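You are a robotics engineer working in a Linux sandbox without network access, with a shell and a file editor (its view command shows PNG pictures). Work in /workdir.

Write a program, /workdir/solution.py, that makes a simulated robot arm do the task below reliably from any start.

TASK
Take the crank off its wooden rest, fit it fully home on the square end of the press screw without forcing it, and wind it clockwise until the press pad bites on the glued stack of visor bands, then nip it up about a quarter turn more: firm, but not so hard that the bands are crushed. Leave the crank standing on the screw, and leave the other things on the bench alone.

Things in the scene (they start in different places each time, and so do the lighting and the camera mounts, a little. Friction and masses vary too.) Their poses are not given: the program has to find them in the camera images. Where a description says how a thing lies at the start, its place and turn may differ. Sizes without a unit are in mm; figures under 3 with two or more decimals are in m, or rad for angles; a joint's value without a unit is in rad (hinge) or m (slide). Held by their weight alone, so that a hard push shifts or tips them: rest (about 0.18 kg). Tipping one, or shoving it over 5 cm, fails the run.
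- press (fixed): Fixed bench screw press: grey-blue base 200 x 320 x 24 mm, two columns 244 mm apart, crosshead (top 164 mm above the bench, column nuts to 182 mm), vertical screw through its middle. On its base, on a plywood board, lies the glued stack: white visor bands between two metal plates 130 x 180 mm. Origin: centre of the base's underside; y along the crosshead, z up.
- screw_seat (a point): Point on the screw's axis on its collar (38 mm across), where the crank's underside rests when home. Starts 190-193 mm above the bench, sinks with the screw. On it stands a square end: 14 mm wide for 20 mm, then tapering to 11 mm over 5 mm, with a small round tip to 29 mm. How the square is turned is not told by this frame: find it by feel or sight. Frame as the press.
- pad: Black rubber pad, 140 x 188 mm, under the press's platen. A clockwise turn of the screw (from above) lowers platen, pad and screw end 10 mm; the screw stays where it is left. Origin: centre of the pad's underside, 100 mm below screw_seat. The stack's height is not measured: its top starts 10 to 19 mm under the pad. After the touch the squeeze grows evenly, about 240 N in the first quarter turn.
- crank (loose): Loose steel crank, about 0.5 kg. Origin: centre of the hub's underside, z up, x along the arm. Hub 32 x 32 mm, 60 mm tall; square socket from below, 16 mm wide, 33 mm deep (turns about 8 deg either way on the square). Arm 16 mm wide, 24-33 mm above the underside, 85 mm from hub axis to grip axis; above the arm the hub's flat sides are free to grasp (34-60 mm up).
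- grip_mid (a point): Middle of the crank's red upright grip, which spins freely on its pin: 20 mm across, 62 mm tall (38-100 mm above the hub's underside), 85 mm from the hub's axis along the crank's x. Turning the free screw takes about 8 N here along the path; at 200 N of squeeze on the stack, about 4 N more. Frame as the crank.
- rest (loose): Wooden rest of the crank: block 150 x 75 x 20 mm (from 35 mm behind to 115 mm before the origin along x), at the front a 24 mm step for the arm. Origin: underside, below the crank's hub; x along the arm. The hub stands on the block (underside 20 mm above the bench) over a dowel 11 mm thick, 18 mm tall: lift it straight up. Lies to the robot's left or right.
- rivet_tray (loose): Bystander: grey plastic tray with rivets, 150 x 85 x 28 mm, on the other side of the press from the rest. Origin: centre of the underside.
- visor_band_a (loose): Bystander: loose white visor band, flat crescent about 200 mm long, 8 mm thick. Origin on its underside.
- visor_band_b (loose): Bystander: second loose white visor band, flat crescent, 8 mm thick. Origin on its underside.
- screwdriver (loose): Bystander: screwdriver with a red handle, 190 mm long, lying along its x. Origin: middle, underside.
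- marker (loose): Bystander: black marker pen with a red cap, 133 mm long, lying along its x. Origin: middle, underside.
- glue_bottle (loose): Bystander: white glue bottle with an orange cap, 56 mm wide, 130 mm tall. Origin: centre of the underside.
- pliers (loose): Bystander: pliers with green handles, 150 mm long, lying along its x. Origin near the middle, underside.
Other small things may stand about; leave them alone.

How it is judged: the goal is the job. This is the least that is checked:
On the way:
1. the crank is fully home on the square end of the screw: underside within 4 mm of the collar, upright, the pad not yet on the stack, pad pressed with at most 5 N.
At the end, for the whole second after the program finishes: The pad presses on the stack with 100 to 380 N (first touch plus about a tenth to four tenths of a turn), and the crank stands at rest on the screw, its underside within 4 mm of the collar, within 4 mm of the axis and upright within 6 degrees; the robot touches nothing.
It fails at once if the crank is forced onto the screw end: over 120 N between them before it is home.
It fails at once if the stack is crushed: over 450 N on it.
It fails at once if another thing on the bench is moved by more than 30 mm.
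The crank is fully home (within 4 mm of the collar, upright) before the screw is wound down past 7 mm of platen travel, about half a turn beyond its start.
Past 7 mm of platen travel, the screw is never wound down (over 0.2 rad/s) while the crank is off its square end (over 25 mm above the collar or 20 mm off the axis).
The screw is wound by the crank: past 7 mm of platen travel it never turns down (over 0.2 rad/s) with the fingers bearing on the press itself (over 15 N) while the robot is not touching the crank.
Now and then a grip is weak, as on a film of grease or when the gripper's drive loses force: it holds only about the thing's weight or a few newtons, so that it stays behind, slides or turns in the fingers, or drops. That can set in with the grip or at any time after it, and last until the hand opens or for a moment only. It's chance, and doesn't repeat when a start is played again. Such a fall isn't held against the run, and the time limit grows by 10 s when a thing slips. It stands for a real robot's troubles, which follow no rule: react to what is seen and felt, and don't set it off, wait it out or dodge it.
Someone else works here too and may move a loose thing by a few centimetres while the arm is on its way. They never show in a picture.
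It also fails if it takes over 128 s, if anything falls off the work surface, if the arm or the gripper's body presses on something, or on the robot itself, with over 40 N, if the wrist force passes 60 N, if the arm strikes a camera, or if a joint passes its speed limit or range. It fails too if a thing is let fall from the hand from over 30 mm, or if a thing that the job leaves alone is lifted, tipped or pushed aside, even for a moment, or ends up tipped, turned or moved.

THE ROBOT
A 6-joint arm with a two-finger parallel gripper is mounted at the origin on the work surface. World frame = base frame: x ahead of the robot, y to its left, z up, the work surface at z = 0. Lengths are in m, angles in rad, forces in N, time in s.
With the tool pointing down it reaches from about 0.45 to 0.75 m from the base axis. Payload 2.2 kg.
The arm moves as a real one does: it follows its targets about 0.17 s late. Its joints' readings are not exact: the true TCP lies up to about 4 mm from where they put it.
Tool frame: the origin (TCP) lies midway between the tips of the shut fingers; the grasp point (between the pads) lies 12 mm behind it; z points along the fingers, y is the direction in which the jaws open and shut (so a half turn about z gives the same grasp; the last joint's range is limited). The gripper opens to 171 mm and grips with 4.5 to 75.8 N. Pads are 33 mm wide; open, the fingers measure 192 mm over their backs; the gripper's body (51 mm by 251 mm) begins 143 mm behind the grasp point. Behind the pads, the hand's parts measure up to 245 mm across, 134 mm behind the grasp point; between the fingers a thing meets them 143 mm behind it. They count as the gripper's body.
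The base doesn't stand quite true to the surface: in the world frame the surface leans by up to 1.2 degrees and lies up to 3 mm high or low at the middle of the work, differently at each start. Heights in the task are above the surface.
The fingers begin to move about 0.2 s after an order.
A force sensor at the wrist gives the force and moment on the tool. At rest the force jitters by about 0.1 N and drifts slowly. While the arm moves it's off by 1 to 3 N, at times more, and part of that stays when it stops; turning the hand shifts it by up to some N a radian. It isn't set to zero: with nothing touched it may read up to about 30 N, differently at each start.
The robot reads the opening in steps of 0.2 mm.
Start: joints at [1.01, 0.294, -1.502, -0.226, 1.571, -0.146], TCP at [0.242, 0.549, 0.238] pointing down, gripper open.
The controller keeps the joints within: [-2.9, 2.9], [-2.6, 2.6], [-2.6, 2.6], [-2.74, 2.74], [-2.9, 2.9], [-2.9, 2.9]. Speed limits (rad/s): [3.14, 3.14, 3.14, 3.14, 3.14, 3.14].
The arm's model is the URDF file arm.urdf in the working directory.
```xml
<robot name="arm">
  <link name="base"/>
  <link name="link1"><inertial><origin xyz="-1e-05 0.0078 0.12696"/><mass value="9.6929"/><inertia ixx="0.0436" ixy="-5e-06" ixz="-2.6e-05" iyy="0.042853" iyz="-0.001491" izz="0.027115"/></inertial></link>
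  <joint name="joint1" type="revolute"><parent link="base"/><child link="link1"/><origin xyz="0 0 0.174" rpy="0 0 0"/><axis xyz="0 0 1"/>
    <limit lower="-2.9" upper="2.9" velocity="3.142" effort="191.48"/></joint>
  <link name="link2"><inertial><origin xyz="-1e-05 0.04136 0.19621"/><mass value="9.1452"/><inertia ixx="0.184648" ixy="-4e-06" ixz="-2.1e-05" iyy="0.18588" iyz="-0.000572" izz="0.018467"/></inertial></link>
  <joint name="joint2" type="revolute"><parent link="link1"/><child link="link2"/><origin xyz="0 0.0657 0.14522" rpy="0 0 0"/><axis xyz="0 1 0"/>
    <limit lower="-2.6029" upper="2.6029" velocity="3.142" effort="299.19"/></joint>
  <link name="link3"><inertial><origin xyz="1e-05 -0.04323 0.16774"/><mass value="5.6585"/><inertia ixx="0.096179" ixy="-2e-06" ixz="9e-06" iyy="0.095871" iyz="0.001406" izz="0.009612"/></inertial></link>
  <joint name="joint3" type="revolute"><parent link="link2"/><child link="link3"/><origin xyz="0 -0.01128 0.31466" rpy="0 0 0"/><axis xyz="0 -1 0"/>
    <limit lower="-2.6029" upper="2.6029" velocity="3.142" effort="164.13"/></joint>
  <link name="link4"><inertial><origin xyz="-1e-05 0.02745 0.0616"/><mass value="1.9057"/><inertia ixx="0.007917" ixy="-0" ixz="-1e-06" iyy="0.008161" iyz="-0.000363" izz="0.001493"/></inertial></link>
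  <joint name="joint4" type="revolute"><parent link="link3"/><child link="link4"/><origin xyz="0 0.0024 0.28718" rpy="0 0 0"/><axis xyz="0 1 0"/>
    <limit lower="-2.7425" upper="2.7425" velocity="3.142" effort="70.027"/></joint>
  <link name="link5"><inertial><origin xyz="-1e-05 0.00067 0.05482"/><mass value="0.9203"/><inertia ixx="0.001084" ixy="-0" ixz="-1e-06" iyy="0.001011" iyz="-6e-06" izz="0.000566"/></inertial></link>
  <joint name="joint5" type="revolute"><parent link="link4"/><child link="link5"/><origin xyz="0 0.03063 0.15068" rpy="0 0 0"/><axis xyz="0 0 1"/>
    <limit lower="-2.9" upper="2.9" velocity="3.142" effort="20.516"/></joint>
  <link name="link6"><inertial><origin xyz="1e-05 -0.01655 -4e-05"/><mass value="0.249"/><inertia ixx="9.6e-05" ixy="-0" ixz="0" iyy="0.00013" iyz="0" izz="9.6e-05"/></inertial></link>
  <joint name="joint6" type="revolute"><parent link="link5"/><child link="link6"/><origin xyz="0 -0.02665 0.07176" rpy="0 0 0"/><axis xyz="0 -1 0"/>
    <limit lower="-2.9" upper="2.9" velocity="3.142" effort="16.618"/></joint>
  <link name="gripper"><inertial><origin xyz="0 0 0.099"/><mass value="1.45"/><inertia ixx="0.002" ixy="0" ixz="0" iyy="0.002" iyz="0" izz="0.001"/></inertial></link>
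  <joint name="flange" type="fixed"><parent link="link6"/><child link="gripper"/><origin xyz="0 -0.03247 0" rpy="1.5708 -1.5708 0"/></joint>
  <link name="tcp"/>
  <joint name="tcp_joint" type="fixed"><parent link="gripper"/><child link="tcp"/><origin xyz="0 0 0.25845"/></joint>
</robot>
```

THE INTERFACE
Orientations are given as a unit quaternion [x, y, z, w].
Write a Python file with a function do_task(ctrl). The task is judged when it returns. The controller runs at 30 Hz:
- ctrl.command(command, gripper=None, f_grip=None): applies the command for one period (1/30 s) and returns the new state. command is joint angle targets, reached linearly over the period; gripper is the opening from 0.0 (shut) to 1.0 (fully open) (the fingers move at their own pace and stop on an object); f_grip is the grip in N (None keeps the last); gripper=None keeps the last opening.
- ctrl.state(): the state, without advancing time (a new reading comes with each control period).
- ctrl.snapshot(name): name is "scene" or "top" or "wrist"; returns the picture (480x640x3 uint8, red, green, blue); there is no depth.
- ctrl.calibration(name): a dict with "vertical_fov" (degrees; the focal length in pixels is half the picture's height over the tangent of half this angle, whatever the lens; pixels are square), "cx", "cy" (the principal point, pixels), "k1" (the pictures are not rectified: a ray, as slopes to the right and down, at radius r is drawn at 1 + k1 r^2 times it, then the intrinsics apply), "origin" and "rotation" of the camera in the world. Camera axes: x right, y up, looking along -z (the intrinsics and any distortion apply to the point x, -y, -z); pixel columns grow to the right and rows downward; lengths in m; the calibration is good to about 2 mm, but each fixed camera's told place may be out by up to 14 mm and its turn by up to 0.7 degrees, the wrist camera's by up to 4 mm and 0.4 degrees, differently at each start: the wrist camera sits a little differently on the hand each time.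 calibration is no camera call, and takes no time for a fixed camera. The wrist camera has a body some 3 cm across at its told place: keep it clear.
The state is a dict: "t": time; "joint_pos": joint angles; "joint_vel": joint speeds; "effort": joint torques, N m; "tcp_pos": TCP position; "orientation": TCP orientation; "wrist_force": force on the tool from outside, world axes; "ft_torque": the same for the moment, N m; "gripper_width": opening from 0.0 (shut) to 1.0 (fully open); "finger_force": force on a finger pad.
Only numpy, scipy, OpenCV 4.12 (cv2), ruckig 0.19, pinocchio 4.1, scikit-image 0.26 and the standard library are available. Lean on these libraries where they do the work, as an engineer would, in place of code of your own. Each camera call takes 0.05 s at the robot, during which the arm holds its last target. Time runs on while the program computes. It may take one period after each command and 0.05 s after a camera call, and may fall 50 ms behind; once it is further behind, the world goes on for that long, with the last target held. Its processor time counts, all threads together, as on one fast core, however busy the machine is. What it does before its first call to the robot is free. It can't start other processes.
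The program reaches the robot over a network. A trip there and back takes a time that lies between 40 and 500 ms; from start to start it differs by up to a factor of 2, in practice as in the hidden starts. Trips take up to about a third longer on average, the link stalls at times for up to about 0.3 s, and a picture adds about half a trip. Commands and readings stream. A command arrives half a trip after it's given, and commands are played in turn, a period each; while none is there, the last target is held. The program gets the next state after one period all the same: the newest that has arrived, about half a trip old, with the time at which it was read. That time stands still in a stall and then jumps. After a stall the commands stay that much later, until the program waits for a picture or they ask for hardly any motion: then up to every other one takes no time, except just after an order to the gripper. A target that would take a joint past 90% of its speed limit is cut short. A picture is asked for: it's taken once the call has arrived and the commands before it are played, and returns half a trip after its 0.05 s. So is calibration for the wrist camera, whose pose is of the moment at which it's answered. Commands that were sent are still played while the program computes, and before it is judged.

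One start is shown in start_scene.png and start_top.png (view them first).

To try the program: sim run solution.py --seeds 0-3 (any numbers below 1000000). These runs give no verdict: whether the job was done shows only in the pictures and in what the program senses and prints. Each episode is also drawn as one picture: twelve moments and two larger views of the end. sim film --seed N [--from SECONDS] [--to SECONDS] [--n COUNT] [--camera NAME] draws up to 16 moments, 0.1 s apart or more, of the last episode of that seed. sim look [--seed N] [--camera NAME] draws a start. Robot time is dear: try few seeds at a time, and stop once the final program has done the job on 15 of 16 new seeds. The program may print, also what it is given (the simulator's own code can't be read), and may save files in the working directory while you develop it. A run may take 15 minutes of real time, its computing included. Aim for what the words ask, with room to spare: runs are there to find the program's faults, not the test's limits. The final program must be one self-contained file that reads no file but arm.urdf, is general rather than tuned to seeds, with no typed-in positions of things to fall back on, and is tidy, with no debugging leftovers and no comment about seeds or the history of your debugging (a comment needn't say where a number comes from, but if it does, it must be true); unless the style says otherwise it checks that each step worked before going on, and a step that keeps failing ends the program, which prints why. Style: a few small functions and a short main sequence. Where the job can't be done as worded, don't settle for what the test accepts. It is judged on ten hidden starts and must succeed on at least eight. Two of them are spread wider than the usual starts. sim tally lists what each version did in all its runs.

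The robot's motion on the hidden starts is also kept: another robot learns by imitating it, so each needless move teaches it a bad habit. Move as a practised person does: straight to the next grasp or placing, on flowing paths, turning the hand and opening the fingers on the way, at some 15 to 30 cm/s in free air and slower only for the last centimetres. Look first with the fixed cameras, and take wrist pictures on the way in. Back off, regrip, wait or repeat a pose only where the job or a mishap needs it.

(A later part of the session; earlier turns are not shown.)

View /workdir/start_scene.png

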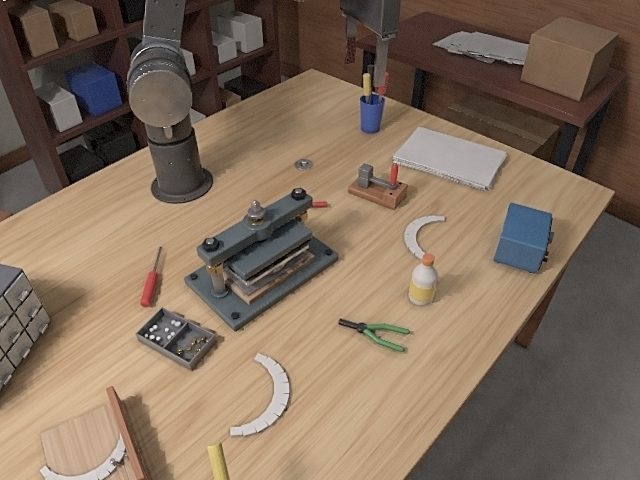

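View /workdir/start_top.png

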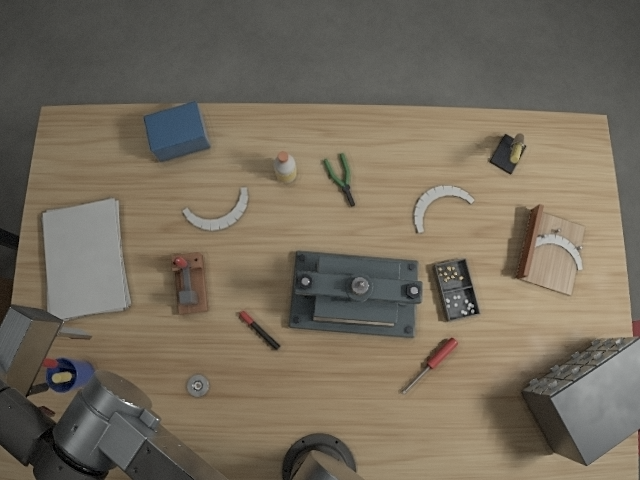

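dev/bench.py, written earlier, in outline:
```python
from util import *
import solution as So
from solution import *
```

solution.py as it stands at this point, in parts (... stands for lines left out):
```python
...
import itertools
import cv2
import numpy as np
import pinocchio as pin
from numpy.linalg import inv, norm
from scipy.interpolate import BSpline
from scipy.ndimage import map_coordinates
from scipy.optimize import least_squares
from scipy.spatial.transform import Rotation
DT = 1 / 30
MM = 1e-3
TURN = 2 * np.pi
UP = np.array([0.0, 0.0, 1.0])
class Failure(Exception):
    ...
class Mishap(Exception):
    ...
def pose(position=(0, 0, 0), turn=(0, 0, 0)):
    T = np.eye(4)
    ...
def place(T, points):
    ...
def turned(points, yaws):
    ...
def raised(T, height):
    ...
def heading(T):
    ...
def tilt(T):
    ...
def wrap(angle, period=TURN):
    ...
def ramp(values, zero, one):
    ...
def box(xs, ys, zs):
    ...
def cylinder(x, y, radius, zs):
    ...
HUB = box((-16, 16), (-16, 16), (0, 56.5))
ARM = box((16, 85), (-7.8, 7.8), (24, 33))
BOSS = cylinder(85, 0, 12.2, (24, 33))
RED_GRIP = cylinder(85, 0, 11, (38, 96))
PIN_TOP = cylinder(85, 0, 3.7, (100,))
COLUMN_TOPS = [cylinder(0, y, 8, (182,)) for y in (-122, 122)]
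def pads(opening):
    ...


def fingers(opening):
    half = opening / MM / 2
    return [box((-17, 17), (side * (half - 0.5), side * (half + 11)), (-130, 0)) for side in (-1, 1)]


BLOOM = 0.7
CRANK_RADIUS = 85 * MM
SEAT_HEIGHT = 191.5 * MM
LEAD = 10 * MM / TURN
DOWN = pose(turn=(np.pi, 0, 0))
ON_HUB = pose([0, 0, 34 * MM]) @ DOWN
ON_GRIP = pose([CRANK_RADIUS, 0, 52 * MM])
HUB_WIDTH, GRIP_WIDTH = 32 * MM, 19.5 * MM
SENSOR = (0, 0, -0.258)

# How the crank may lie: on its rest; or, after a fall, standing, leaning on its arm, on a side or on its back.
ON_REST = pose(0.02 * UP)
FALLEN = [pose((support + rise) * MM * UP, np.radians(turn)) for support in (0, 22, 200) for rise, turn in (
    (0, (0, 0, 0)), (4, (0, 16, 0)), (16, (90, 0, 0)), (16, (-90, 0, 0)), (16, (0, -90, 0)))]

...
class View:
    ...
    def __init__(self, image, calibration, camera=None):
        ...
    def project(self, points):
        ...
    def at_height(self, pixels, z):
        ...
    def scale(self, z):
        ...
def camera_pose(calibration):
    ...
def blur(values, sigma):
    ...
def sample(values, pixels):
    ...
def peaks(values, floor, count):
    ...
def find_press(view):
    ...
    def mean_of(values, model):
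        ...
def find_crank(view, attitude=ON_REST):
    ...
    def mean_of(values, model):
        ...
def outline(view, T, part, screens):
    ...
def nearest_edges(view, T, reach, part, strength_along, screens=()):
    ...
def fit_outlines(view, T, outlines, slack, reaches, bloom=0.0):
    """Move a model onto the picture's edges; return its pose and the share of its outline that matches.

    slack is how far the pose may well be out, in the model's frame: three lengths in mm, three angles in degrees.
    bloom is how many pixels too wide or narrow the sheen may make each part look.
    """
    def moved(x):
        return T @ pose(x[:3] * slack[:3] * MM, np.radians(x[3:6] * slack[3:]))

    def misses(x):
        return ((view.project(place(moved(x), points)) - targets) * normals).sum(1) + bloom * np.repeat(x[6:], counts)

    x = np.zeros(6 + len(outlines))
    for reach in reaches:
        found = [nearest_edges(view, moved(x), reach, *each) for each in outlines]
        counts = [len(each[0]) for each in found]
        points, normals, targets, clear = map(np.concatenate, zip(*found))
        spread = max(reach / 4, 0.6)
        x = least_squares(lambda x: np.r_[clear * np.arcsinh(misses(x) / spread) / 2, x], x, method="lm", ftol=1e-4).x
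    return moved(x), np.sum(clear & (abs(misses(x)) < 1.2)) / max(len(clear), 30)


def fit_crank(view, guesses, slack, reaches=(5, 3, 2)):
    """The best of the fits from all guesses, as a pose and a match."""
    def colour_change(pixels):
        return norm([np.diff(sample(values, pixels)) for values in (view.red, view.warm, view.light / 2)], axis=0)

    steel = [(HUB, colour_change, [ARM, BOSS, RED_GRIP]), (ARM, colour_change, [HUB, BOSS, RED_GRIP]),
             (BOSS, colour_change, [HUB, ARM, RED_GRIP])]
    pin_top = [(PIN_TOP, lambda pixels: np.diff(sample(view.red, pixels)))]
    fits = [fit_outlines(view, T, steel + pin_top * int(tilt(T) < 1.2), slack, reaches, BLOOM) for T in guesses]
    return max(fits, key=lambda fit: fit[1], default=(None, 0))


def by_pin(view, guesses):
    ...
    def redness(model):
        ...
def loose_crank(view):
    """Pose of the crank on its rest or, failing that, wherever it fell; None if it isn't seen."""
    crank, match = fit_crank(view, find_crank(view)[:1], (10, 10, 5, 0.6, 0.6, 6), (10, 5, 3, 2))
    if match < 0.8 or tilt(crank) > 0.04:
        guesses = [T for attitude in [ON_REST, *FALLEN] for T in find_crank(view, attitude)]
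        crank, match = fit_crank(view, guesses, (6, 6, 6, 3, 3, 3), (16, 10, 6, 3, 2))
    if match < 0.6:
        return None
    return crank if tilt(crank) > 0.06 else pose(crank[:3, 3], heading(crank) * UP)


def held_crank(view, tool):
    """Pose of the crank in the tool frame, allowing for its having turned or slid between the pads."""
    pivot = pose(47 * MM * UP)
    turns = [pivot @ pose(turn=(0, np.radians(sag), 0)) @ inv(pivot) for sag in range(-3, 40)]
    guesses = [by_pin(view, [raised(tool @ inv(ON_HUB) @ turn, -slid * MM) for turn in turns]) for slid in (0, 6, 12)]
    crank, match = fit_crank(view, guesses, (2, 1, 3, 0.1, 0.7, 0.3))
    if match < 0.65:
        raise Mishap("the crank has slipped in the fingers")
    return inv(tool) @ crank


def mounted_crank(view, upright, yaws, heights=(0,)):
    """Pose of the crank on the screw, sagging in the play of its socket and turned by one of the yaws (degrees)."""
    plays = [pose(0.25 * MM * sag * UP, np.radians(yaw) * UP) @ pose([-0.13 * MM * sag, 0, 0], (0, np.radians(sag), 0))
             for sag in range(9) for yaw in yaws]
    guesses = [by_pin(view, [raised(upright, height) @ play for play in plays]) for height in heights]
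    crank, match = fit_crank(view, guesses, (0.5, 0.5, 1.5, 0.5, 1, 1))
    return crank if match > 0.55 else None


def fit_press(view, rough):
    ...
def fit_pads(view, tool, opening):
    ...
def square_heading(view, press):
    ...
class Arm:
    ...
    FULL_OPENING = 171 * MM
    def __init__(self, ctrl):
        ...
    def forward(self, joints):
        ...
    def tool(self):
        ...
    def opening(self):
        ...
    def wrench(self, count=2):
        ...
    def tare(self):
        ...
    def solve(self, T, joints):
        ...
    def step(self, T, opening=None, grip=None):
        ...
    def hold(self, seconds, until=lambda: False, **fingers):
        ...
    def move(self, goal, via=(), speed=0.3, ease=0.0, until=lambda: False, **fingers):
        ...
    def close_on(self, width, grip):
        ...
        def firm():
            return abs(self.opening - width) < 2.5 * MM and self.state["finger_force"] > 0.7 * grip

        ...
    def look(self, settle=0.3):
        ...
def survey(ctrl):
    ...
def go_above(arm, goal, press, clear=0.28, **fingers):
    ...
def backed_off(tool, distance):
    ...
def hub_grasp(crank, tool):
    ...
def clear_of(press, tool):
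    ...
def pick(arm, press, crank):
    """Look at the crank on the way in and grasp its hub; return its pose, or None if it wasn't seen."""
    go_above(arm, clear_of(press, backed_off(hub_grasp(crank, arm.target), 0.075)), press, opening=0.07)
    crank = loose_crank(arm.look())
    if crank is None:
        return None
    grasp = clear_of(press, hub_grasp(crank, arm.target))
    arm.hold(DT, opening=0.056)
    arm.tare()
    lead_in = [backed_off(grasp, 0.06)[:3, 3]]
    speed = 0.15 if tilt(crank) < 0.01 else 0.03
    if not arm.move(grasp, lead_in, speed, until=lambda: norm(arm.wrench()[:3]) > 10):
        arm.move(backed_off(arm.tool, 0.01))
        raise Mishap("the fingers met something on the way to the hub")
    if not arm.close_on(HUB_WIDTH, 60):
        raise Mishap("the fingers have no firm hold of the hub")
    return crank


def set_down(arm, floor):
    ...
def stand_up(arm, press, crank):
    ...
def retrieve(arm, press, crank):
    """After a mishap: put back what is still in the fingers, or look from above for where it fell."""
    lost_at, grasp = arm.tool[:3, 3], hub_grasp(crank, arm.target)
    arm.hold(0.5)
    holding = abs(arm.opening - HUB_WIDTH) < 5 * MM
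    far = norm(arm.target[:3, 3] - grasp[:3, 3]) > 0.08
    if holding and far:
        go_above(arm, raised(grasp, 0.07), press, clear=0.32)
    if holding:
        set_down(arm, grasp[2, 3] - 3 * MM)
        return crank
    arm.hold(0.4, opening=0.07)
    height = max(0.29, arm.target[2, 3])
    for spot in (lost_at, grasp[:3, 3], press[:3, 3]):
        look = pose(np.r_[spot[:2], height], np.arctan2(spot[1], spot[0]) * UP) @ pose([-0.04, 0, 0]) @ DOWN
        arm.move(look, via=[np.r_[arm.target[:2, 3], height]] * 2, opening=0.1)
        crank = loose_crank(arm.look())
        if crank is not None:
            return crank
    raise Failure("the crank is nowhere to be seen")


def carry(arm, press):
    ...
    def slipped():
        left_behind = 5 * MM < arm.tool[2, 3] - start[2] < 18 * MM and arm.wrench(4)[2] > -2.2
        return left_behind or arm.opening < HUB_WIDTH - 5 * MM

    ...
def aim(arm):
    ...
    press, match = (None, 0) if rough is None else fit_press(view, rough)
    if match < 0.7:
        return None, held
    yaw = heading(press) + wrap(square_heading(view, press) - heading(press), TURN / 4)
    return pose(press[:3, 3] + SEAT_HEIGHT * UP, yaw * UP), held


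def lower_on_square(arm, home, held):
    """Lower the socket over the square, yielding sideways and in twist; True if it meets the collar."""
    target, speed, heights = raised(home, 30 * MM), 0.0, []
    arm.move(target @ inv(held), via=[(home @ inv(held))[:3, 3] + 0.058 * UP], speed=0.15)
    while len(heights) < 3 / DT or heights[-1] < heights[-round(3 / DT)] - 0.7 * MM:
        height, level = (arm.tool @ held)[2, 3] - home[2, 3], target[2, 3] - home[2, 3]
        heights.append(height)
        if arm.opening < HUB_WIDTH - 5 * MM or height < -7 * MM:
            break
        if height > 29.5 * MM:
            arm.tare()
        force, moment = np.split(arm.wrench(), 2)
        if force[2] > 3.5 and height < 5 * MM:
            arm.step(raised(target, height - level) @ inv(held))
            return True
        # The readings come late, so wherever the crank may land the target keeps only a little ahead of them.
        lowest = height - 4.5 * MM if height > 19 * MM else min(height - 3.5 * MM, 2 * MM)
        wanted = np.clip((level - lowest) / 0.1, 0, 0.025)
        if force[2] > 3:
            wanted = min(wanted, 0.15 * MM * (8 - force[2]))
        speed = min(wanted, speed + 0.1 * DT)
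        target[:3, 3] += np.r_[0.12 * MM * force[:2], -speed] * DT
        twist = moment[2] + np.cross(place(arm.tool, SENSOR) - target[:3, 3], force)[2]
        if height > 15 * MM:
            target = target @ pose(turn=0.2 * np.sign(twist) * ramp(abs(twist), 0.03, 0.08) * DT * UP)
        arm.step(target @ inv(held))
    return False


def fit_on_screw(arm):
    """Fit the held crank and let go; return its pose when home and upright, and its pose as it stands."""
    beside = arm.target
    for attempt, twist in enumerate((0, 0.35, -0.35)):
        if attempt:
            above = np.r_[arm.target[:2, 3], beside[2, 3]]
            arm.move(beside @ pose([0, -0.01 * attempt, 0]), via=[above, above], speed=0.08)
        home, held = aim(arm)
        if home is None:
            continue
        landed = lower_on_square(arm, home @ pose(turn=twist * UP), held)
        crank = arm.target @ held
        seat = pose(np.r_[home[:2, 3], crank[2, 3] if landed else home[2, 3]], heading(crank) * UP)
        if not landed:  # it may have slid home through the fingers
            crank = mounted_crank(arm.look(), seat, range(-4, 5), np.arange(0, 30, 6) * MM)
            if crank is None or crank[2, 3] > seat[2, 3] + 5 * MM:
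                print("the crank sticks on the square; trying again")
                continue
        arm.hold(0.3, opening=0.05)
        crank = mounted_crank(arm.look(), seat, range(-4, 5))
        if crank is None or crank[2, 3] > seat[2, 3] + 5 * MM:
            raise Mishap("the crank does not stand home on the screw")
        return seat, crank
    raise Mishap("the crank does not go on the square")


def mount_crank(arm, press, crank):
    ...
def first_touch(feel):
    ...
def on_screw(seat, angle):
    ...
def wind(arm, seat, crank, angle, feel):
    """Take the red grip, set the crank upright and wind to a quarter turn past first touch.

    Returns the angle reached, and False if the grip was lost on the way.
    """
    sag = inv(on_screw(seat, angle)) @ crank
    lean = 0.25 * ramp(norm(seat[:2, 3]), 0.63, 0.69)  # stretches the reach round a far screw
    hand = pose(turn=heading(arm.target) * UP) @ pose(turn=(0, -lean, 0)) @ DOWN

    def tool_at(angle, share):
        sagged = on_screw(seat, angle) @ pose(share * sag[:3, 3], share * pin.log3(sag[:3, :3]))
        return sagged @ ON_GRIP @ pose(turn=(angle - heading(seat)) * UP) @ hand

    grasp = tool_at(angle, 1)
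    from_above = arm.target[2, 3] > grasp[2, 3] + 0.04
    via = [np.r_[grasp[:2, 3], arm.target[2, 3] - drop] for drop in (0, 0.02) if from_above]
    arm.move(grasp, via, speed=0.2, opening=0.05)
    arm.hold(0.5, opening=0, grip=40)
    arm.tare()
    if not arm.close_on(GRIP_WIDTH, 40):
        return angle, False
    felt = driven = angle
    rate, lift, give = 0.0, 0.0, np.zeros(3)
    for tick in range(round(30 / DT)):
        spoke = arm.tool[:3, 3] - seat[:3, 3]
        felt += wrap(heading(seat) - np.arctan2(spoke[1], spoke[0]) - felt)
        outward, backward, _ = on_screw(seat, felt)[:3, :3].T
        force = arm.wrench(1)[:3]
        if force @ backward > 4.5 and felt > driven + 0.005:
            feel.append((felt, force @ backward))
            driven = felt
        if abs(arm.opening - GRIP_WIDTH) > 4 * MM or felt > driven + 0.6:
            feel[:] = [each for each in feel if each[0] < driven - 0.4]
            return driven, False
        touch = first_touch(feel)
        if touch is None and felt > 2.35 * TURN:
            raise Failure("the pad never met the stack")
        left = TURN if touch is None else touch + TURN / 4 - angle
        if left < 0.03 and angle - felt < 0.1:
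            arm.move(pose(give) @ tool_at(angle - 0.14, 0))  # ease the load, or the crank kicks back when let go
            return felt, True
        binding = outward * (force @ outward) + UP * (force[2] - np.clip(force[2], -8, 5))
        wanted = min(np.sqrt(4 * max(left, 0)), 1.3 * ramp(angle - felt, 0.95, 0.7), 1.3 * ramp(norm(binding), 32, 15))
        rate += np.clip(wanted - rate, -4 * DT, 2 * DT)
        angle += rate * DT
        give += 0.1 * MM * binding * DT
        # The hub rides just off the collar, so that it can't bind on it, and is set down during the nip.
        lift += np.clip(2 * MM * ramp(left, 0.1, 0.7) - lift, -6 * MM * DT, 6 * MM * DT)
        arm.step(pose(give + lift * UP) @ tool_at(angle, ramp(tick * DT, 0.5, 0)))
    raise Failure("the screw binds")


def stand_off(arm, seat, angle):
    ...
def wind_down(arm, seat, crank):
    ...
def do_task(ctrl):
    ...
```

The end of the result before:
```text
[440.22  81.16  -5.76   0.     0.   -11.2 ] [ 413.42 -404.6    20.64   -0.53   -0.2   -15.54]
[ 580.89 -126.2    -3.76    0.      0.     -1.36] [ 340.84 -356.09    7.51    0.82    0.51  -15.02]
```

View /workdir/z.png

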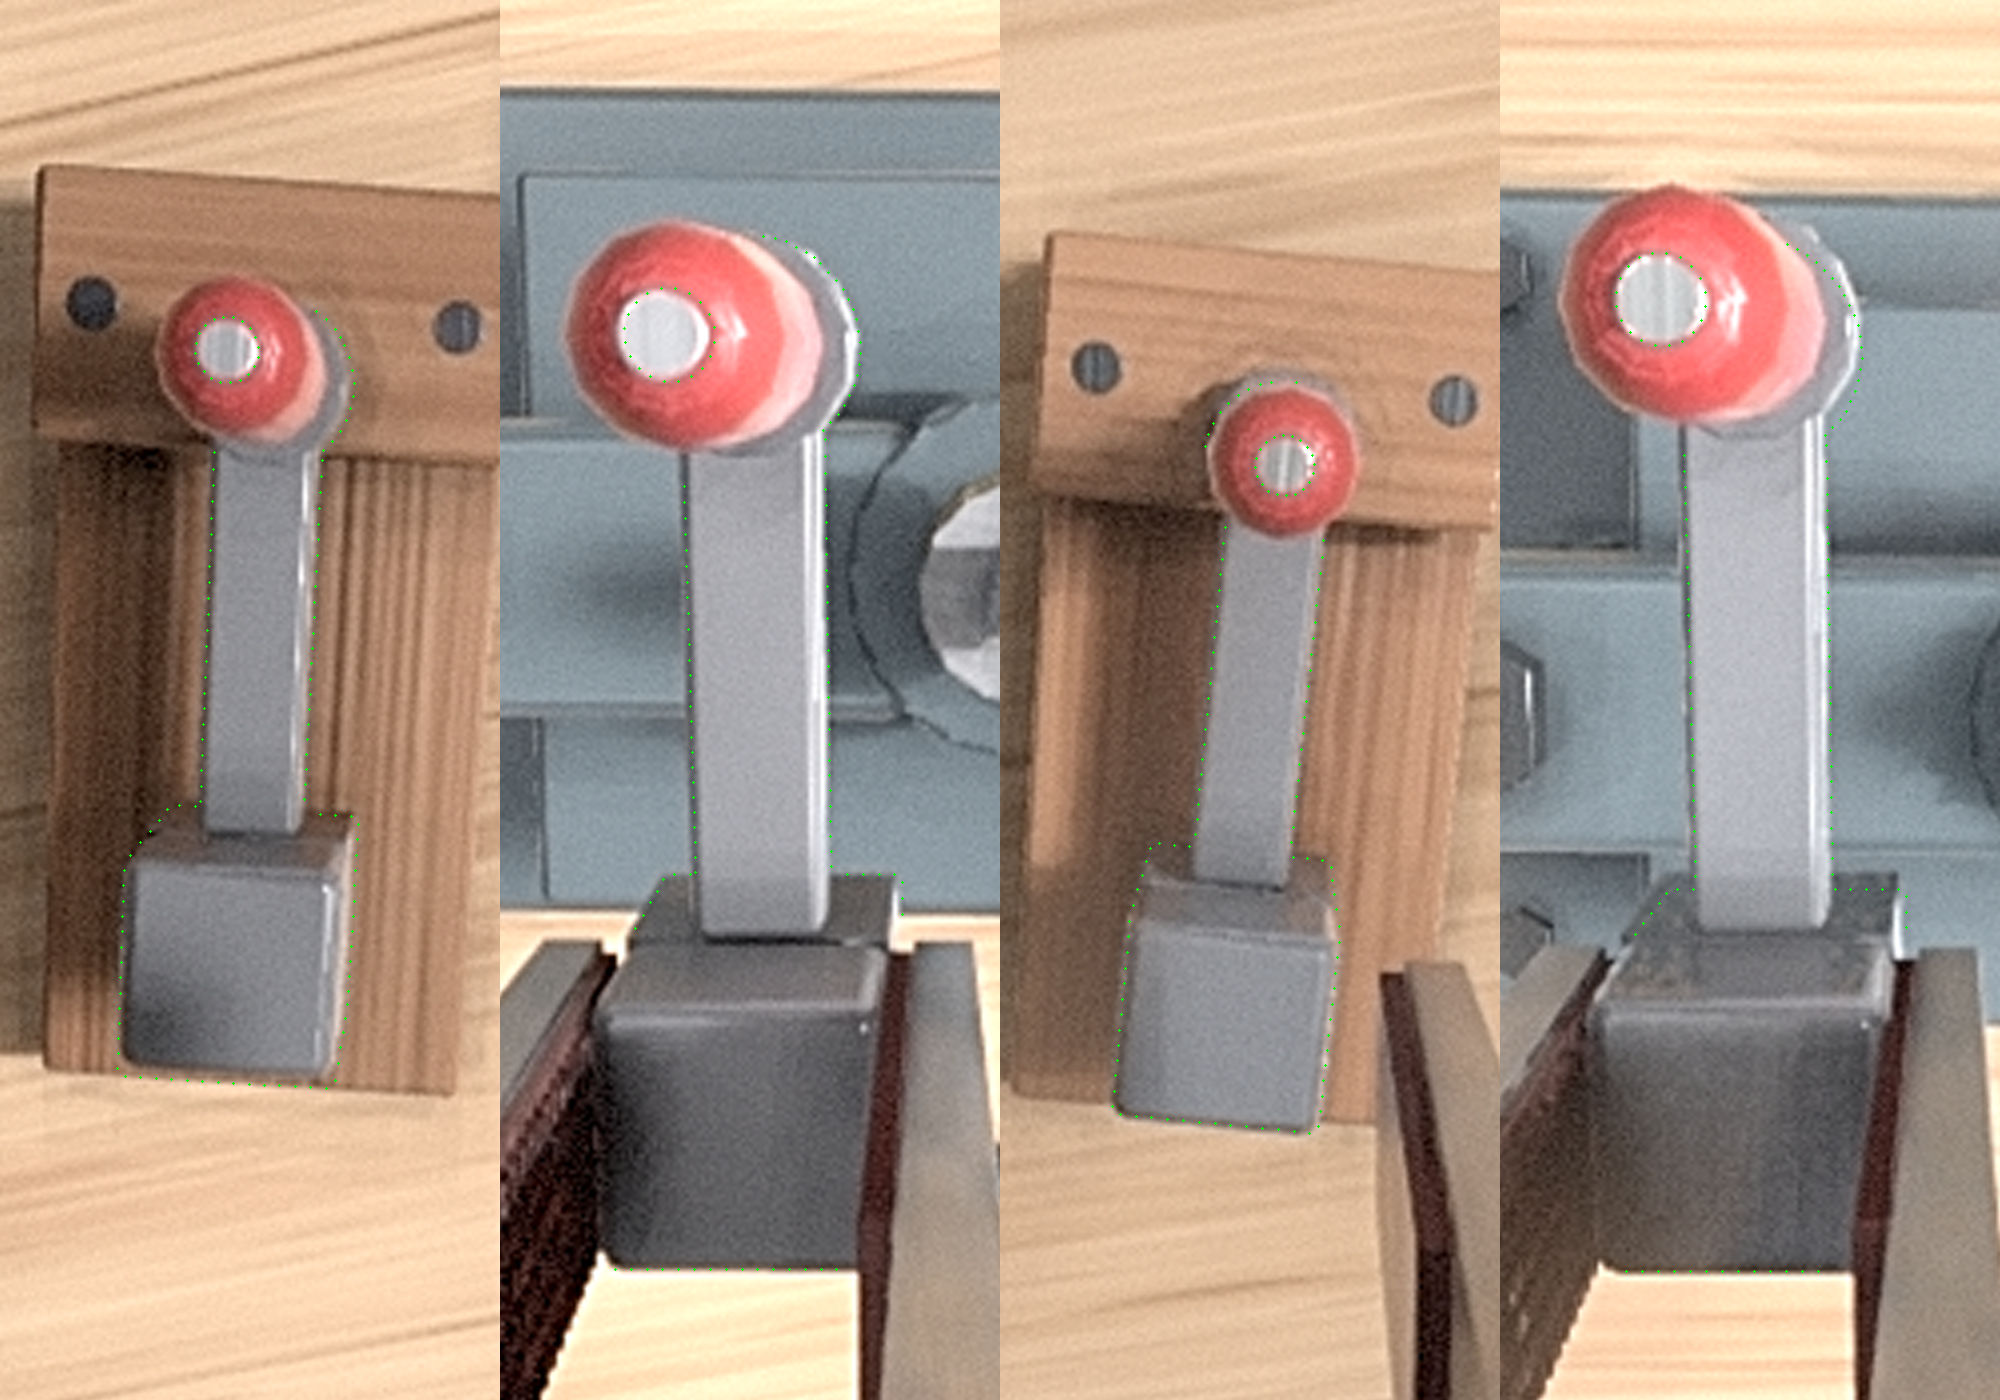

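```bash
cd /workdir; python - <<'E'
s=open('solution.py').read()
s=s.replace('''    return moved(x), np.sum(clear & (abs(misses(x)) < 1.2)) / max(len(clear), 30)
''','''    hits = np.split(clear * np.exp(-0.5 * misses(x) ** 2), np.cumsum(counts)[:-1])
    return moved(x), np.sum([each.sum() / max(len(each), 8) for each in hits]) / max(np.minimum(counts, 8).sum() / 8, 2)
''')
s=s.replace("its pose and the share of its outline that matches.","its pose and how well its parts' outlines match, from 0 to 1.")
open('solution.py','w').write(s)
E
cat > dev/b2.py <<'E'
from bench import *
E=list(episodes());pivot=pose(.047*UP)
turns=[pivot@pose(turn=(0,np.radians(s),0))@inv(pivot) for s in range(-3,40)]
for bl,slack,reach in ((.7,(2,1,3,.1,.7,.3),(5,3,2)),(.3,(2,1,3,.1,.7,.3),(5,3,2)),(.7,(2,1,3,.3,1.5,.3),(5,3,2))):
    So.BLOOM=bl;R=[]
    for fn,d,mk,Vs in E:
        P,_=fit_press(Vs[1],find_press(Vs[1]));true=(P[2,3]+.1915-(Vs[2].T[2,3]-.034))*1e3
        if '9314993' in fn:true=5.5
        T=Vs[1].T@inv(ON_HUB);fits=[]
        for x,z in ((0,0),(1.5,5),(-1.5,-5),(0,-10),(0,-15)):
            H,q=fit_crank(Vs[1],[by_pin(Vs[1],[T@pose([x*MM,0,z*MM])@t for t in turns])],slack,reach);h=pr(inv(T)@H);fits.append((q,h[0],h[2]-true,h[4]))
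        R.append(max(fits))
        if slack[3]==.1 and bl==.7:print(fn[-11:],round(true,1),*np.array(fits))
    R=np.array(R);print(bl,R.mean(0),R.std(0),abs(R).max(0))
E
python dev/b2.py
```

```text
8449413.pkl 1.5 [ 0.83 -0.62 -0.74  0.54] [ 0.82 -0.25 -0.07  0.25] [ 0.8  -1.34 -1.8   1.11] [ 0.66 -0.11 -8.98  0.33] [  0.62  -0.31 -14.91   0.75]
8449611.pkl -0.8 [ 0.87 -1.84  1.58  2.23] [ 0.86 -1.3   2.37  1.82] [ 0.81 -3.14 -0.59  3.14] [ 0.85 -2.48 -1.45  2.76] [  0.68  -1.01 -11.13   2.06]
8451018.pkl 0.3 [ 0.88 -0.63 -0.31  0.92] [0.88 0.07 0.9  0.43] [ 0.83 -2.28 -3.08  2.01] [ 0.83 -0.94 -1.84  1.13] [  0.64  -2.32 -11.32   2.63]
8453184.pkl 2.2 [ 0.83 -0.17 -0.13  0.67] [0.84 0.46 0.94 0.17] [ 0.79 -0.95 -1.49  1.25] [ 0.78 -0.08 -8.51  0.87] [ 0.76 -0.43 -9.55  1.07]
8713537.pkl -0.0 [ 0.89 -0.51  0.12  0.86] [0.88 0.25 1.44 0.34] [ 0.81 -2.18 -2.74  1.97] [ 0.85 -0.73 -1.04  1.01] [  0.66  -2.46 -10.37   2.69]
8713629.pkl -0.1 [ 0.88  0.4   1.42 -0.79] [ 0.9   0.97  2.29 -1.2 ] [ 0.84 -0.69 -0.5  -0.13] [ 0.73  0.62 -6.75 -0.8 ] [  0.68   0.98 -10.9   -0.94]
8716094.pkl 1.2 [ 0.84 -0.6  -0.4   0.53] [ 0.84 -0.28  0.1   0.27] [ 0.81 -1.36 -1.49  1.13] [ 0.86 -0.58 -3.68  0.54] [  0.65  -0.06 -14.81   0.69]
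8718373.pkl 1.6 [ 0.82 -0.28  0.21  0.64] [0.85 0.49 1.6  0.09] [ 0.81 -0.93 -0.92  1.15] [ 0.77 -0.2  -8.38  0.85] [ 0.75 -0.47 -9.39  0.97]
8816214.pkl -0.2 [ 0.91  0.76  1.63 -0.63] [ 0.91  1.23  2.56 -0.95] [ 0.89  0.35  0.59 -0.34] [ 0.88  0.52 -0.92 -0.43] [ 0.67 -0.13 -7.17  0.09]
8819811.pkl 1.3 [ 0.9  -1.2  -0.66  1.64] [0.92 0.08 1.49 0.78] [ 0.87 -3.22 -3.33  2.9 ] [ 0.76 -1.63 -7.93  2.03] [  0.77  -2.53 -11.64   2.62]
8822073.pkl 1.0 [ 0.81  0.42  1.22 -0.22] [ 0.85  0.78  2.01 -0.46] [ 0.76 -1.42 -2.    0.91] [ 0.81 -0.29 -3.08  0.21] [ 0.69 -0.78 -9.9   0.58]
8823389.pkl -1.1 [ 0.87 -0.27  1.68  0.86] [0.88 0.36 2.87 0.37] [ 0.8  -1.01  0.24  1.36] [ 0.74 -0.17 -6.03  0.99] [ 0.72 -0.   -7.52  0.86]
8843187.pkl -0.5 [ 0.88  0.31  1.19 -0.31] [ 0.88  0.83  2.21 -0.69] [ 0.88 -0.07  0.42 -0.06] [ 0.73  0.11 -4.29 -0.07] [ 0.71  0.02 -6.89  0.03]
8848293.pkl 0.0 [0.91 0.37 1.01 0.28] [0.91 0.68 1.7  0.07] [ 0.83 -1.97 -2.69  1.8 ] [ 0.79  0.11 -4.79  0.6 ] [  0.76  -0.3  -10.35   0.98]
8851409.pkl 1.1 [ 0.89 -0.57  0.84  0.44] [ 0.88 -0.11  1.64  0.15] [ 0.87 -1.2  -0.24  0.89] [ 0.69 -0.87 -4.55  0.69] [  0.65  -0.47 -11.52   0.48]
8853465.pkl -0.4 [ 0.87 -0.28  1.54  0.43] [0.9  0.2  2.31 0.08] [ 0.83 -2.59 -1.78  1.97] [ 0.78 -0.45 -5.32  0.8 ] [  0.73   0.05 -12.22   0.74]
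9263802.pkl 1.9 [ 0.86  0.33 -0.42 -0.68] [ 0.9   0.66  0.27 -0.89] [ 0.84 -0.17 -1.36 -0.32] [ 0.74  0.36 -7.3  -0.59] [  0.69   0.91 -14.26  -0.87]
9268529.pkl -3.4 [ 0.82 -0.16  1.28  0.13] [ 0.71  1.33  3.42 -0.99] [ 0.81 -0.74  0.5   0.63] [ 0.8  -0.43 -0.12 -0.05] [ 0.66  0.1  -9.49  0.09]
9284576.pkl -0.1 [0.79 0.41 1.5  0.27] [ 0.81  0.97  2.27 -0.27] [ 0.75 -0.5  -0.15  0.85] [ 0.71 -0.46 -4.21  0.97] [ 0.65 -0.69 -9.85  1.23]
9314993.pkl 5.5 [ 0.8  -1.63 -4.76  2.33] [ 0.89  2.12 -1.25 -0.05] [ 0.79 -4.52 -7.53  4.23] [  0.71  -0.85 -15.81   2.19] [  0.74  -1.34 -18.26   2.56]
0.7 [0.87 0.22 0.97 0.15] [0.03 0.83 1.52 0.74] [0.92 2.12 3.68 2.23]
0.3 [0.86 0.14 0.71 0.2 ] [0.03 0.84 1.57 0.76] [0.91 2.09 4.52 2.35]
0.7 [0.92 0.1  0.92 0.24] [0.02 0.81 1.   0.71] [0.95 2.38 2.51 2.15]
```

```bash
cd /workdir; sed -i 's/^for bl,slack,reach in .*/for bl,slack,reach in ((.7,(4,1,6,.5,2,.5),(5,3,2)),(.4,(4,1,6,.5,2,.5),(5,3,2)),(.4,(4,1,6,.5,2,.5),(8,4,2))):/; s/if slack\[3\]==.1 and bl==.7/if bl==.7/; s/((0,0),(1.5,5),(-1.5,-5),(0,-10),(0,-15))/((1.5,5),(0,0),(-1,-6),(0,-13))/' dev/b2.py; python dev/b2.py
```

```text
8449413.pkl 1.5 [ 0.93 -0.67 -0.68  0.61] [ 0.92 -0.81 -1.    0.7 ] [ 0.92 -0.85 -1.1   0.72] [ 0.84 -0.94 -8.68  1.01]
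8449611.pkl -0.8 [ 0.92 -1.88  1.59  2.27] [ 0.92 -1.93  1.41  2.31] [ 0.92 -2.22  0.92  2.51] [ 0.78 -1.48 -9.75  2.37]
8451018.pkl 0.3 [ 0.96 -0.5  -0.04  0.84] [ 0.95 -0.63 -0.33  0.94] [ 0.91 -0.87 -0.75  1.08] [ 0.81 -2.09 -9.1   2.08]
8453184.pkl 2.2 [0.91 0.09 0.19 0.46] [ 0.92 -0.17 -0.14  0.63] [ 0.92 -0.24 -0.32  0.68] [ 0.88 -0.07 -8.7   0.81]
8713537.pkl -0.0 [ 0.96 -0.5   0.14  0.86] [ 0.95 -0.57  0.05  0.9 ] [ 0.92 -0.77 -0.4   1.04] [ 0.8  -2.19 -8.17  2.16]
8713629.pkl -0.1 [ 0.91  0.67  1.73 -0.98] [ 0.91  0.55  1.67 -0.91] [ 0.91  0.48  1.48 -0.86] [  0.78   0.81 -11.47  -0.81]
8716094.pkl 1.2 [ 0.93 -0.69 -0.51  0.62] [ 0.93 -0.75 -0.61  0.66] [ 0.92 -0.86 -0.83  0.74] [ 0.8  -1.07 -7.83  1.12]
8718373.pkl 1.6 [ 0.92 -0.2   0.34  0.57] [ 0.92 -0.28  0.16  0.63] [ 0.92 -0.35 -0.    0.67] [ 0.87 -0.18 -8.56  0.8 ]
8816214.pkl -0.2 [ 0.92  0.89  2.   -0.72] [ 0.92  0.82  1.71 -0.66] [ 0.92  0.76  1.45 -0.62] [ 0.91  0.77 -0.3  -0.58]
8819811.pkl 1.3 [ 0.91 -0.24  0.95  1.  ] [ 0.91 -0.47  0.54  1.16] [ 0.91 -0.68  0.14  1.29] [  0.81  -2.61 -11.27   2.71]
8822073.pkl 1.0 [ 0.92  0.55  1.5  -0.3 ] [ 0.92  0.4   1.24 -0.21] [ 0.93 -0.03  0.36  0.05] [ 0.81 -0.77 -6.57  0.59]
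8823389.pkl -1.1 [ 0.92 -0.06  2.09  0.68] [ 0.92 -0.2   1.67  0.77] [ 0.92 -0.24  1.63  0.79] [ 0.82 -0.36 -6.86  1.1 ]
8843187.pkl -0.5 [ 0.92  0.35  1.25 -0.35] [ 0.92  0.27  1.03 -0.3 ] [ 0.92  0.21  0.84 -0.26] [ 0.81  0.18 -4.26 -0.16]
8848293.pkl 0.0 [0.92 0.6  1.53 0.12] [0.92 0.55 1.38 0.15] [0.92 0.48 1.21 0.19] [ 0.82  0.19 -4.86  0.55]
8851409.pkl 1.1 [ 0.94 -0.67  0.77  0.54] [ 0.93 -0.76  0.55  0.59] [ 0.94 -0.85  0.31  0.65] [ 0.82 -0.86 -6.77  0.77]
8853465.pkl -0.4 [ 0.88 -0.05  1.94  0.27] [ 0.88 -0.15  1.82  0.33] [ 0.88 -0.35  1.35  0.46] [ 0.8  -0.29 -7.12  0.75]
9263802.pkl 1.9 [ 0.91  0.36 -0.31 -0.71] [ 0.91  0.31 -0.46 -0.66] [ 0.91  0.24 -0.63 -0.62] [ 0.8   0.54 -8.71 -0.69]
9268529.pkl -3.4 [ 0.91  0.19  1.7  -0.18] [ 0.91  0.03  1.36 -0.07] [ 0.91 -0.18  0.93  0.07] [ 0.83 -0.44 -0.09  0.22]
9284576.pkl -0.1 [ 0.91  0.71  1.92 -0.06] [0.91 0.61 1.76 0.01] [0.9  0.48 1.43 0.1 ] [ 0.74 -0.24 -4.71  0.79]
9314993.pkl 5.5 [ 0.92  2.6  -0.44 -0.38] [ 0.83 -0.26 -3.4   1.44] [ 0.8  -3.52 -6.09  3.56] [  0.77  -0.38 -15.32   1.89]
0.7 [0.92 0.02 0.76 0.3 ] [0.02 0.86 0.93 0.73] [0.96 2.6  2.   2.27]
0.4 [ 0.92 -0.02  0.66  0.32] [0.02 0.84 0.95 0.73] [0.96 2.39 1.92 2.35]
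0.4 [ 0.91 -0.05  0.58  0.34] [0.02 0.86 0.94 0.75] [0.96 2.37 1.89 2.46]
```

```bash
cd /workdir; python - <<'E'
s=open('solution.py').read()
s=s.replace("BLOOM = 0.7\n","").replace("slack, reaches, BLOOM)","slack, reaches, bloom=0.5)")
a=s.index('    guesses = [by_pin(view, [raised(tool');b=s.index('        raise Mishap("the crank has slipped')
s=s[:a]+'''    shifts = [tool @ inv(ON_HUB) @ pose([x * MM, 0, z * MM]) for x, z in ((0, 0), (1.5, 5), (0, -9), (0, -16))]
    guesses = [by_pin(view, [shift @ turn for turn in turns]) for shift in shifts]
    crank, match = fit_crank(view, guesses, (4, 1, 6, 0.5, 2, 0.5))
    if match < 0.75:
'''+s[b:]
a=s.index('def lower_on_square');b=s.index('def fit_on_screw')
s=s[:a]+'''def wiggle(seconds):
    """Offset of the crank while it feels for the square: a small circle, and ever wider twists to and fro."""
    radius = 1.5 * MM * ramp(seconds, 0, 1)
    yaw = np.interp(seconds, (0, 0.8, 3, 6.6, 12), (0, 0.2, -0.35, 0.55, -0.8))
    return np.array([radius * np.cos(4 * seconds), radius * np.sin(4 * seconds), yaw])


def lower_on_square(arm, home, held):
    """Lower the socket over the square, yielding to it and wiggling if it sticks; True if it meets the collar."""
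    target, speed, stuck = raised(home, 30 * MM), 0.0, 0.0
    arm.move(target @ inv(held), via=[(home @ inv(held))[:3, 3] + 0.058 * UP], speed=0.15)
    for _ in range(round(16 / DT)):
        height, level = (arm.tool @ held)[2, 3] - home[2, 3], target[2, 3] - home[2, 3]
        if height > 29.5 * MM:
            arm.tare()
        force, moment = np.split(arm.wrench(), 2)
        if force[2] > 3.5 and height < 5 * MM:
            arm.step(raised(target, height - level) @ inv(held))
            return True
        if arm.opening < HUB_WIDTH - 5 * MM or height < -7 * MM or (stuck > 0.5 and arm.state["finger_force"] < FIRM * HUB_FORCE):
            break
        # The readings come late, so wherever the crank may land the target keeps only a little ahead of them.
        running_free = height < 17 * MM and force[2] < 2 and not stuck
        lowest = min(height - 3.5 * MM, 2 * MM) if running_free else height - 4.5 * MM
        wanted = np.clip((level - lowest) / 0.1, 0, 0.025)
        twist = moment[2] + np.cross(place(arm.tool, SENSOR) - target[:3, 3], force)[2]
        shift = np.r_[0.12 * MM * force[:2], 0.2 * np.sign(twist) * (abs(twist) > 0.2)] * DT
        if force[2] > 3:
            wanted = min(wanted, 0.15 * MM * (8 - force[2]))
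            if abs(twist) < 0.2:
                shift += wiggle(stuck + DT) - wiggle(stuck)
                stuck += DT
        speed = min(wanted, speed + 0.1 * DT)
        target = pose([*shift[:2], -speed * DT]) @ target @ pose(turn=shift[2] * UP)
        arm.step(target @ inv(held))
    return False


'''+s[b:]
s=s.replace("for attempt, twist in enumerate((0, 0.35, -0.35)):","for attempt in range(2):").replace("lower_on_square(arm, home @ pose(turn=twist * UP), held)","lower_on_square(arm, home, held)").replace("[0, -0.01 * attempt, 0]","[0, -0.012, 0]")
s=s.replace("SENSOR = (0, 0, -0.258)","HUB_FORCE, GRIP_FORCE = 60, 40\nFIRM = 0.7  # share of the ordered force that a sound grip shows at the pad\nSENSOR = (0, 0, -0.258)")
s=s.replace("> 0.7 * grip","> FIRM * grip").replace("HUB_WIDTH, 60)","HUB_WIDTH, HUB_FORCE)").replace("GRIP_WIDTH, 40)","GRIP_WIDTH, GRIP_FORCE)").replace("grip=40","grip=GRIP_FORCE")
s=s.replace('''        left_behind = 5 * MM < arm.tool[2, 3] - start[2] < 18 * MM and arm.wrench(4)[2] > -2.2
        return left_behind or arm.opening < HUB_WIDTH - 5 * MM
''','''        lift = arm.tool[2, 3] - start[2]
        weak = arm.state["finger_force"] < FIRM * HUB_FORCE or (lift > 5 * MM and arm.wrench(4)[2] > -2.2)
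        return (weak and lift < 18 * MM) or arm.opening < HUB_WIDTH - 5 * MM
''')
s=s.replace('''    far = norm(arm.target[:3, 3] - grasp[:3, 3]) > 0.08
''','''    far = norm(lost_at - grasp[:3, 3]) > 0.06
''').replace('''    arm.hold(0.4, opening=0.07)
    height =''','''    arm.hold(0.4, opening=0.07)
    if not far:
        return crank
    height =''')
s=s.replace('''        if left < 0.03 and angle - felt < 0.1:
''','''        waited = waited + DT if left < 0.03 else 0
        if waited > 0.8 or (waited and angle - felt < 0.13):
''').replace("rate, lift, give = 0.0, 0.0, np.zeros(3)","rate, lift, waited, give = 0.0, 0.0, 0.0, np.zeros(3)")
open('solution.py','w').write(s)
E
cat > dev/b3.py <<'E'
from bench import *
Q=[0];_f=So.fit_crank
def f(*a,**k):
    r=_f(*a,**k);Q[0]=round(float(r[1]),2);return r
So.fit_crank=f
for fn,d,mk,Vs in episodes():
    if len(Vs)!=4:continue
    t=time.process_time();V=Vs[0];h=V.hand;V.hand=[];qp=fit_pads(V,V.T,.07)[1];V.hand=h
    C=loose_crank(Vs[0]);o=[round(qp,2),Q[0],round(np.degrees(tilt(C)),1)];H=held_crank(Vs[1],Vs[1].T);o+=[Q[0],round(fit_press(Vs[1],find_press(Vs[1]))[1],2)]
    seat=mk['wind'][1]['seat'];M=mounted_crank(Vs[2],seat,range(-4,5));o+=[Q[0]]
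    u=on_screw(seat,mk['wound'][1]['touch']+TURN/4);F=mounted_crank(Vs[3],u,range(-45,46))
    print(fn[-11:],np.array(o),pr(inv(seat)@M),Q[0],None if F is None else pr(inv(u)@F),round(time.process_time()-t,2))
E
python dev/b3.py
```

```text
8449413.pkl [0.9  0.9  0.   0.92 0.9  0.86] [ 0.02  0.27  0.75 -0.52  0.9  -2.14] 0.87 [ 0.6  -0.28  1.3   0.09  0.43 16.98] 0.2
8449611.pkl [0.93 0.93 0.   0.91 0.94 0.87] [-0.23 -0.78  1.    0.51  4.41  0.13] 0.84 [-0.45  0.26  1.93 -0.45 -1.04 10.04] 0.19
8451018.pkl [0.84 0.92 0.   0.95 0.9  0.85] [-0.85 -0.12  0.56  0.13  7.68 -0.31] 0.9 [-0.03 -0.26  0.39  0.33  0.94 17.86] 0.2
8453184.pkl [0.92 0.9  0.   0.92 0.94 0.87] [-0.04 -0.41  0.78 -0.41  1.09  0.67] 0.91 [ 0.17  0.17  0.65 -0.08  0.84 14.09] 0.19
8713537.pkl [0.84 0.92 0.   0.96 0.9  0.85] [-0.81 -0.23 -0.84  0.06  6.31 -0.21] 0.9 [ 0.25 -0.25 -0.2   0.61  1.05 12.36] 0.2
8713629.pkl [0.93 0.93 0.   0.91 0.94 0.87] [-0.08 -0.97  0.12  0.23  1.31 -3.08] 0.87 [-0.61  0.45  0.27 -0.51 -0.1   8.92] 0.2
8716094.pkl [0.9  0.9  0.   0.92 0.9  0.87] [ 0.11 -0.1   0.27 -0.42  1.05 -0.2 ] 0.87 [ 0.45 -0.35  0.28  0.14  0.94 18.8 ] 0.2
8718373.pkl [0.92 0.9  0.   0.91 0.94 0.88] [-0.21  0.03  0.77 -0.36  0.97  0.11] 0.89 [-0.14 -0.17  1.22  0.11  0.47  7.69] 0.2
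8816214.pkl [0.85 0.91 0.   0.92 0.91 0.86] [-0.04 -0.11  1.1  -0.47 -0.28  0.  ] 0.84 [-0.06 -0.41  0.62 -0.87  0.96 15.94] 0.2
8819811.pkl [0.93 0.93 0.   0.91 0.95 0.83] [-0.13 -0.96 -0.02 -0.61  1.69 -0.84] 0.85 [-0.26 -0.85  1.75  0.37  0.22 11.8 ] 0.21
8822073.pkl [0.92 0.9  0.   0.92 0.94 0.85] [ 0.19 -0.11 -0.04 -0.89  0.34 -0.38] 0.89 [ 0.07 -0.96 -1.2  -0.49 -0.05 12.96] 0.22
8823389.pkl [0.93 0.89 0.   0.92 0.93 0.87] [-0.16 -0.08  0.48 -0.52  0.89 -1.44] 0.88 [-0.29 -1.17  1.53 -0.42  0.39 13.12] 0.21
8843187.pkl [0.89 0.88 0.   0.92 0.95 0.87] [ 0.61 -0.44  0.08 -0.55  0.67 -0.33] 0.88 [-0.37  0.03  0.12  0.26  0.15 13.37] 0.2
8848293.pkl [0.92 0.94 0.   0.92 0.94 0.91] [ 0.32 -0.53  0.21  0.63  0.37 -0.54] 0.86 [-0.71  0.53  0.71  0.52 -0.96 10.84] 0.2
8851409.pkl [0.77 0.92 0.   0.94 0.94 0.87] [ 0.32 -0.83  0.77 -0.53  0.65 -0.59] 0.91 [-0.07  0.13 -0.44  0.2  -0.19 13.19] 0.2
8853465.pkl [0.86 0.89 0.   0.87 0.92 0.86] [ 0.4  -0.05  0.06  0.41  0.93 -0.47] 0.87 [-0.18 -0.32  0.1  -0.25 -0.32  8.9 ] 0.2
9263802.pkl [0.87 0.92 0.   0.9  0.94 0.88] [ 0.58  0.28 -0.12 -0.03 -0.2  -0.21] 0.88 [-0.19  0.96 -0.89 -0.53  1.07 10.42] 0.22
9268529.pkl [0.85 0.89 0.   0.91 0.97 0.85] [-0.69  0.25  3.01 -0.37  7.61 -0.22] 0.9 [-0.14  0.17  2.    0.17  1.71  9.68] 0.22
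Traceback (most recent call last):
  File "/workdir/dev/b3.py", line 11, in <module>
    u=on_screw(seat,mk['wound'][1]['touch']+TURN/4);F=mounted_crank(Vs[3],u,range(-45,46))
                    ~~^^^^^^^^^
KeyError: 'wound'
```

```bash
cd /workdir; sed -i 's/return crank if match > 0.55 else None/return crank if match > 0.65 else None/; s/    if match < 0.6:\n        return None//' solution.py; python - <<'E'
s=open('solution.py').read()
s=s.replace("    if match < 0.6:\n        return None","    if match < 0.68:\n        return None")
open('solution.py','w').write(s)
E
cat > dev/go.sh <<'E'
#!/bin/bash
cd /workdir; f=dev/try_${3:-a}.py; (cat solution.py dev/hook.py; echo "$2") > $f; sim run $f --seeds $1 | grep -v drawn | sed 's/np.float64//g; s/(forces smoothed.*limit)//'
E
AIM='_a=aim
def aim(arm):
    h,held=_a(arm); return h@pose([X*MM,Y*MM,0],np.radians(A)*UP),held
'
dev/go.sh 19-19 "X,Y,A=0,0,-22
$AIM"
dev/go.sh 20-20 "X,Y,A=3,2,0
$AIM"
dev/go.sh 22-22 "FAULT=lambda s: {'f':4.5} if since('wind')>2.0 and since('wound')<0 and s.g==0 else None"
dev/go.sh 23-23 "FAULT=lambda s: {'f':4.5} if 1.3<since('carry')<1.7 else None"
```

```text
seed 19: ran (38.33 s, 0.25 s of it while the program computed)
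  peaks : {'wrist_N': 24.6, 'joint_speed': 0.36}
  printed:
     loose [ 340.67 -356.03    7.25    0.     -0.    -15.04] [0.88]
     held [ 2.14 -0.23  4.94  0.14 -0.41 -0.1 ] [0.91]
     lowered True [-0.05 -3.3   0.29  0.   -0.   21.01] at [ 580.87 -126.19] 11.5
     mounted [-0.01 -0.84  0.01  0.19 -0.6   1.23] [0.88]
     wound True 1.517 touch 1.282 F ((8.9), (16.6))
     mounted [-0.27  0.79 -0.14 -0.45  1.33  7.93] [0.84]
    done: the stack is nipped and the crank stands on the screw
    dev/logs/1799219607407.pkl
1 run
seed 20: ran (34.51 s, 0.25 s of it while the program computed)
  peaks : {'wrist_N': 35.22, 'joint_speed': 0.39}
  printed:
     loose [506.94 239.19  15.67   0.     0.    11.  ] [0.93]
     held [ 0.47 -1.   -0.47 -1.01 -0.03  0.2 ] [0.9]
     lowered True [-3.73 -0.95  1.86  0.   -0.   -6.68] at [664.33 -98.08] 9.0
     mounted [-1.56 -1.17  1.94  0.85 -0.55 -0.38] [0.66]
     wound True 1.875 touch 1.64 F ((8.6), (13.8))
     mounted [-1.12  0.2   1.23 -0.17 -1.68  8.3 ] [0.79]
    done: the stack is nipped and the crank stands on the screw
    dev/logs/1799219642297.pkl
1 run
seed 22: ran (35.11 s, 0.23 s of it while the program computed)
  peaks : {'wrist_N': 23.07, 'joint_speed': 0.41}
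  printed:
     loose [ 484.75 -322.87   18.41    0.     -0.     -6.04] [0.92]
     held [-0.27 -0.44  0.57 -0.46  0.21  0.01] [0.92]
     lowered True [ 0.03 -0.01  0.77  0.   -0.    0.  ] at [591.76  20.54] 4.6
     mounted [ 0.29 -1.09  0.95 -0.31  0.75 -0.23] [0.79]
     wound False 0.344 touch None F ((8.4), (7.8))
     mounted [-0.37 -0.75  2.49 -0.81  3.8  21.16] [0.88]
    the red grip slipped
     wound True 1.526 touch 1.291 F ((8.7), (15.6))
     mounted [0.08 0.35 0.18 0.21 0.05 5.65] [0.87]
    done: the stack is nipped and the crank stands on the screw
    dev/logs/1799219677141.pkl
1 run
seed 23: ran (32.02 s, 0.23 s of it while the program computed)
  peaks : {'wrist_N': 34.68, 'joint_speed': 0.41}
  printed:
     loose [509.79 283.96  17.52   0.    -0.   -16.17] [0.9]
     held [-2.43 -0.7  -0.66 -0.36  3.39  0.08] [0.92]
     lowered True [-0.   -0.01  0.38  0.   -0.    0.  ] at [489.03 -80.2 ] 5.2
     mounted [ 0.31 -0.44 -0.33 -1.03  1.39 -0.32] [0.87]
     wound True 1.86 touch 1.625 F ((8.8), (14.7))
     mounted [-0.15 -0.26  0.79 -0.19  1.22  4.82] [0.86]
    done: the stack is nipped and the crank stands on the screw
    dev/logs/1799219710577.pkl
1 run
```

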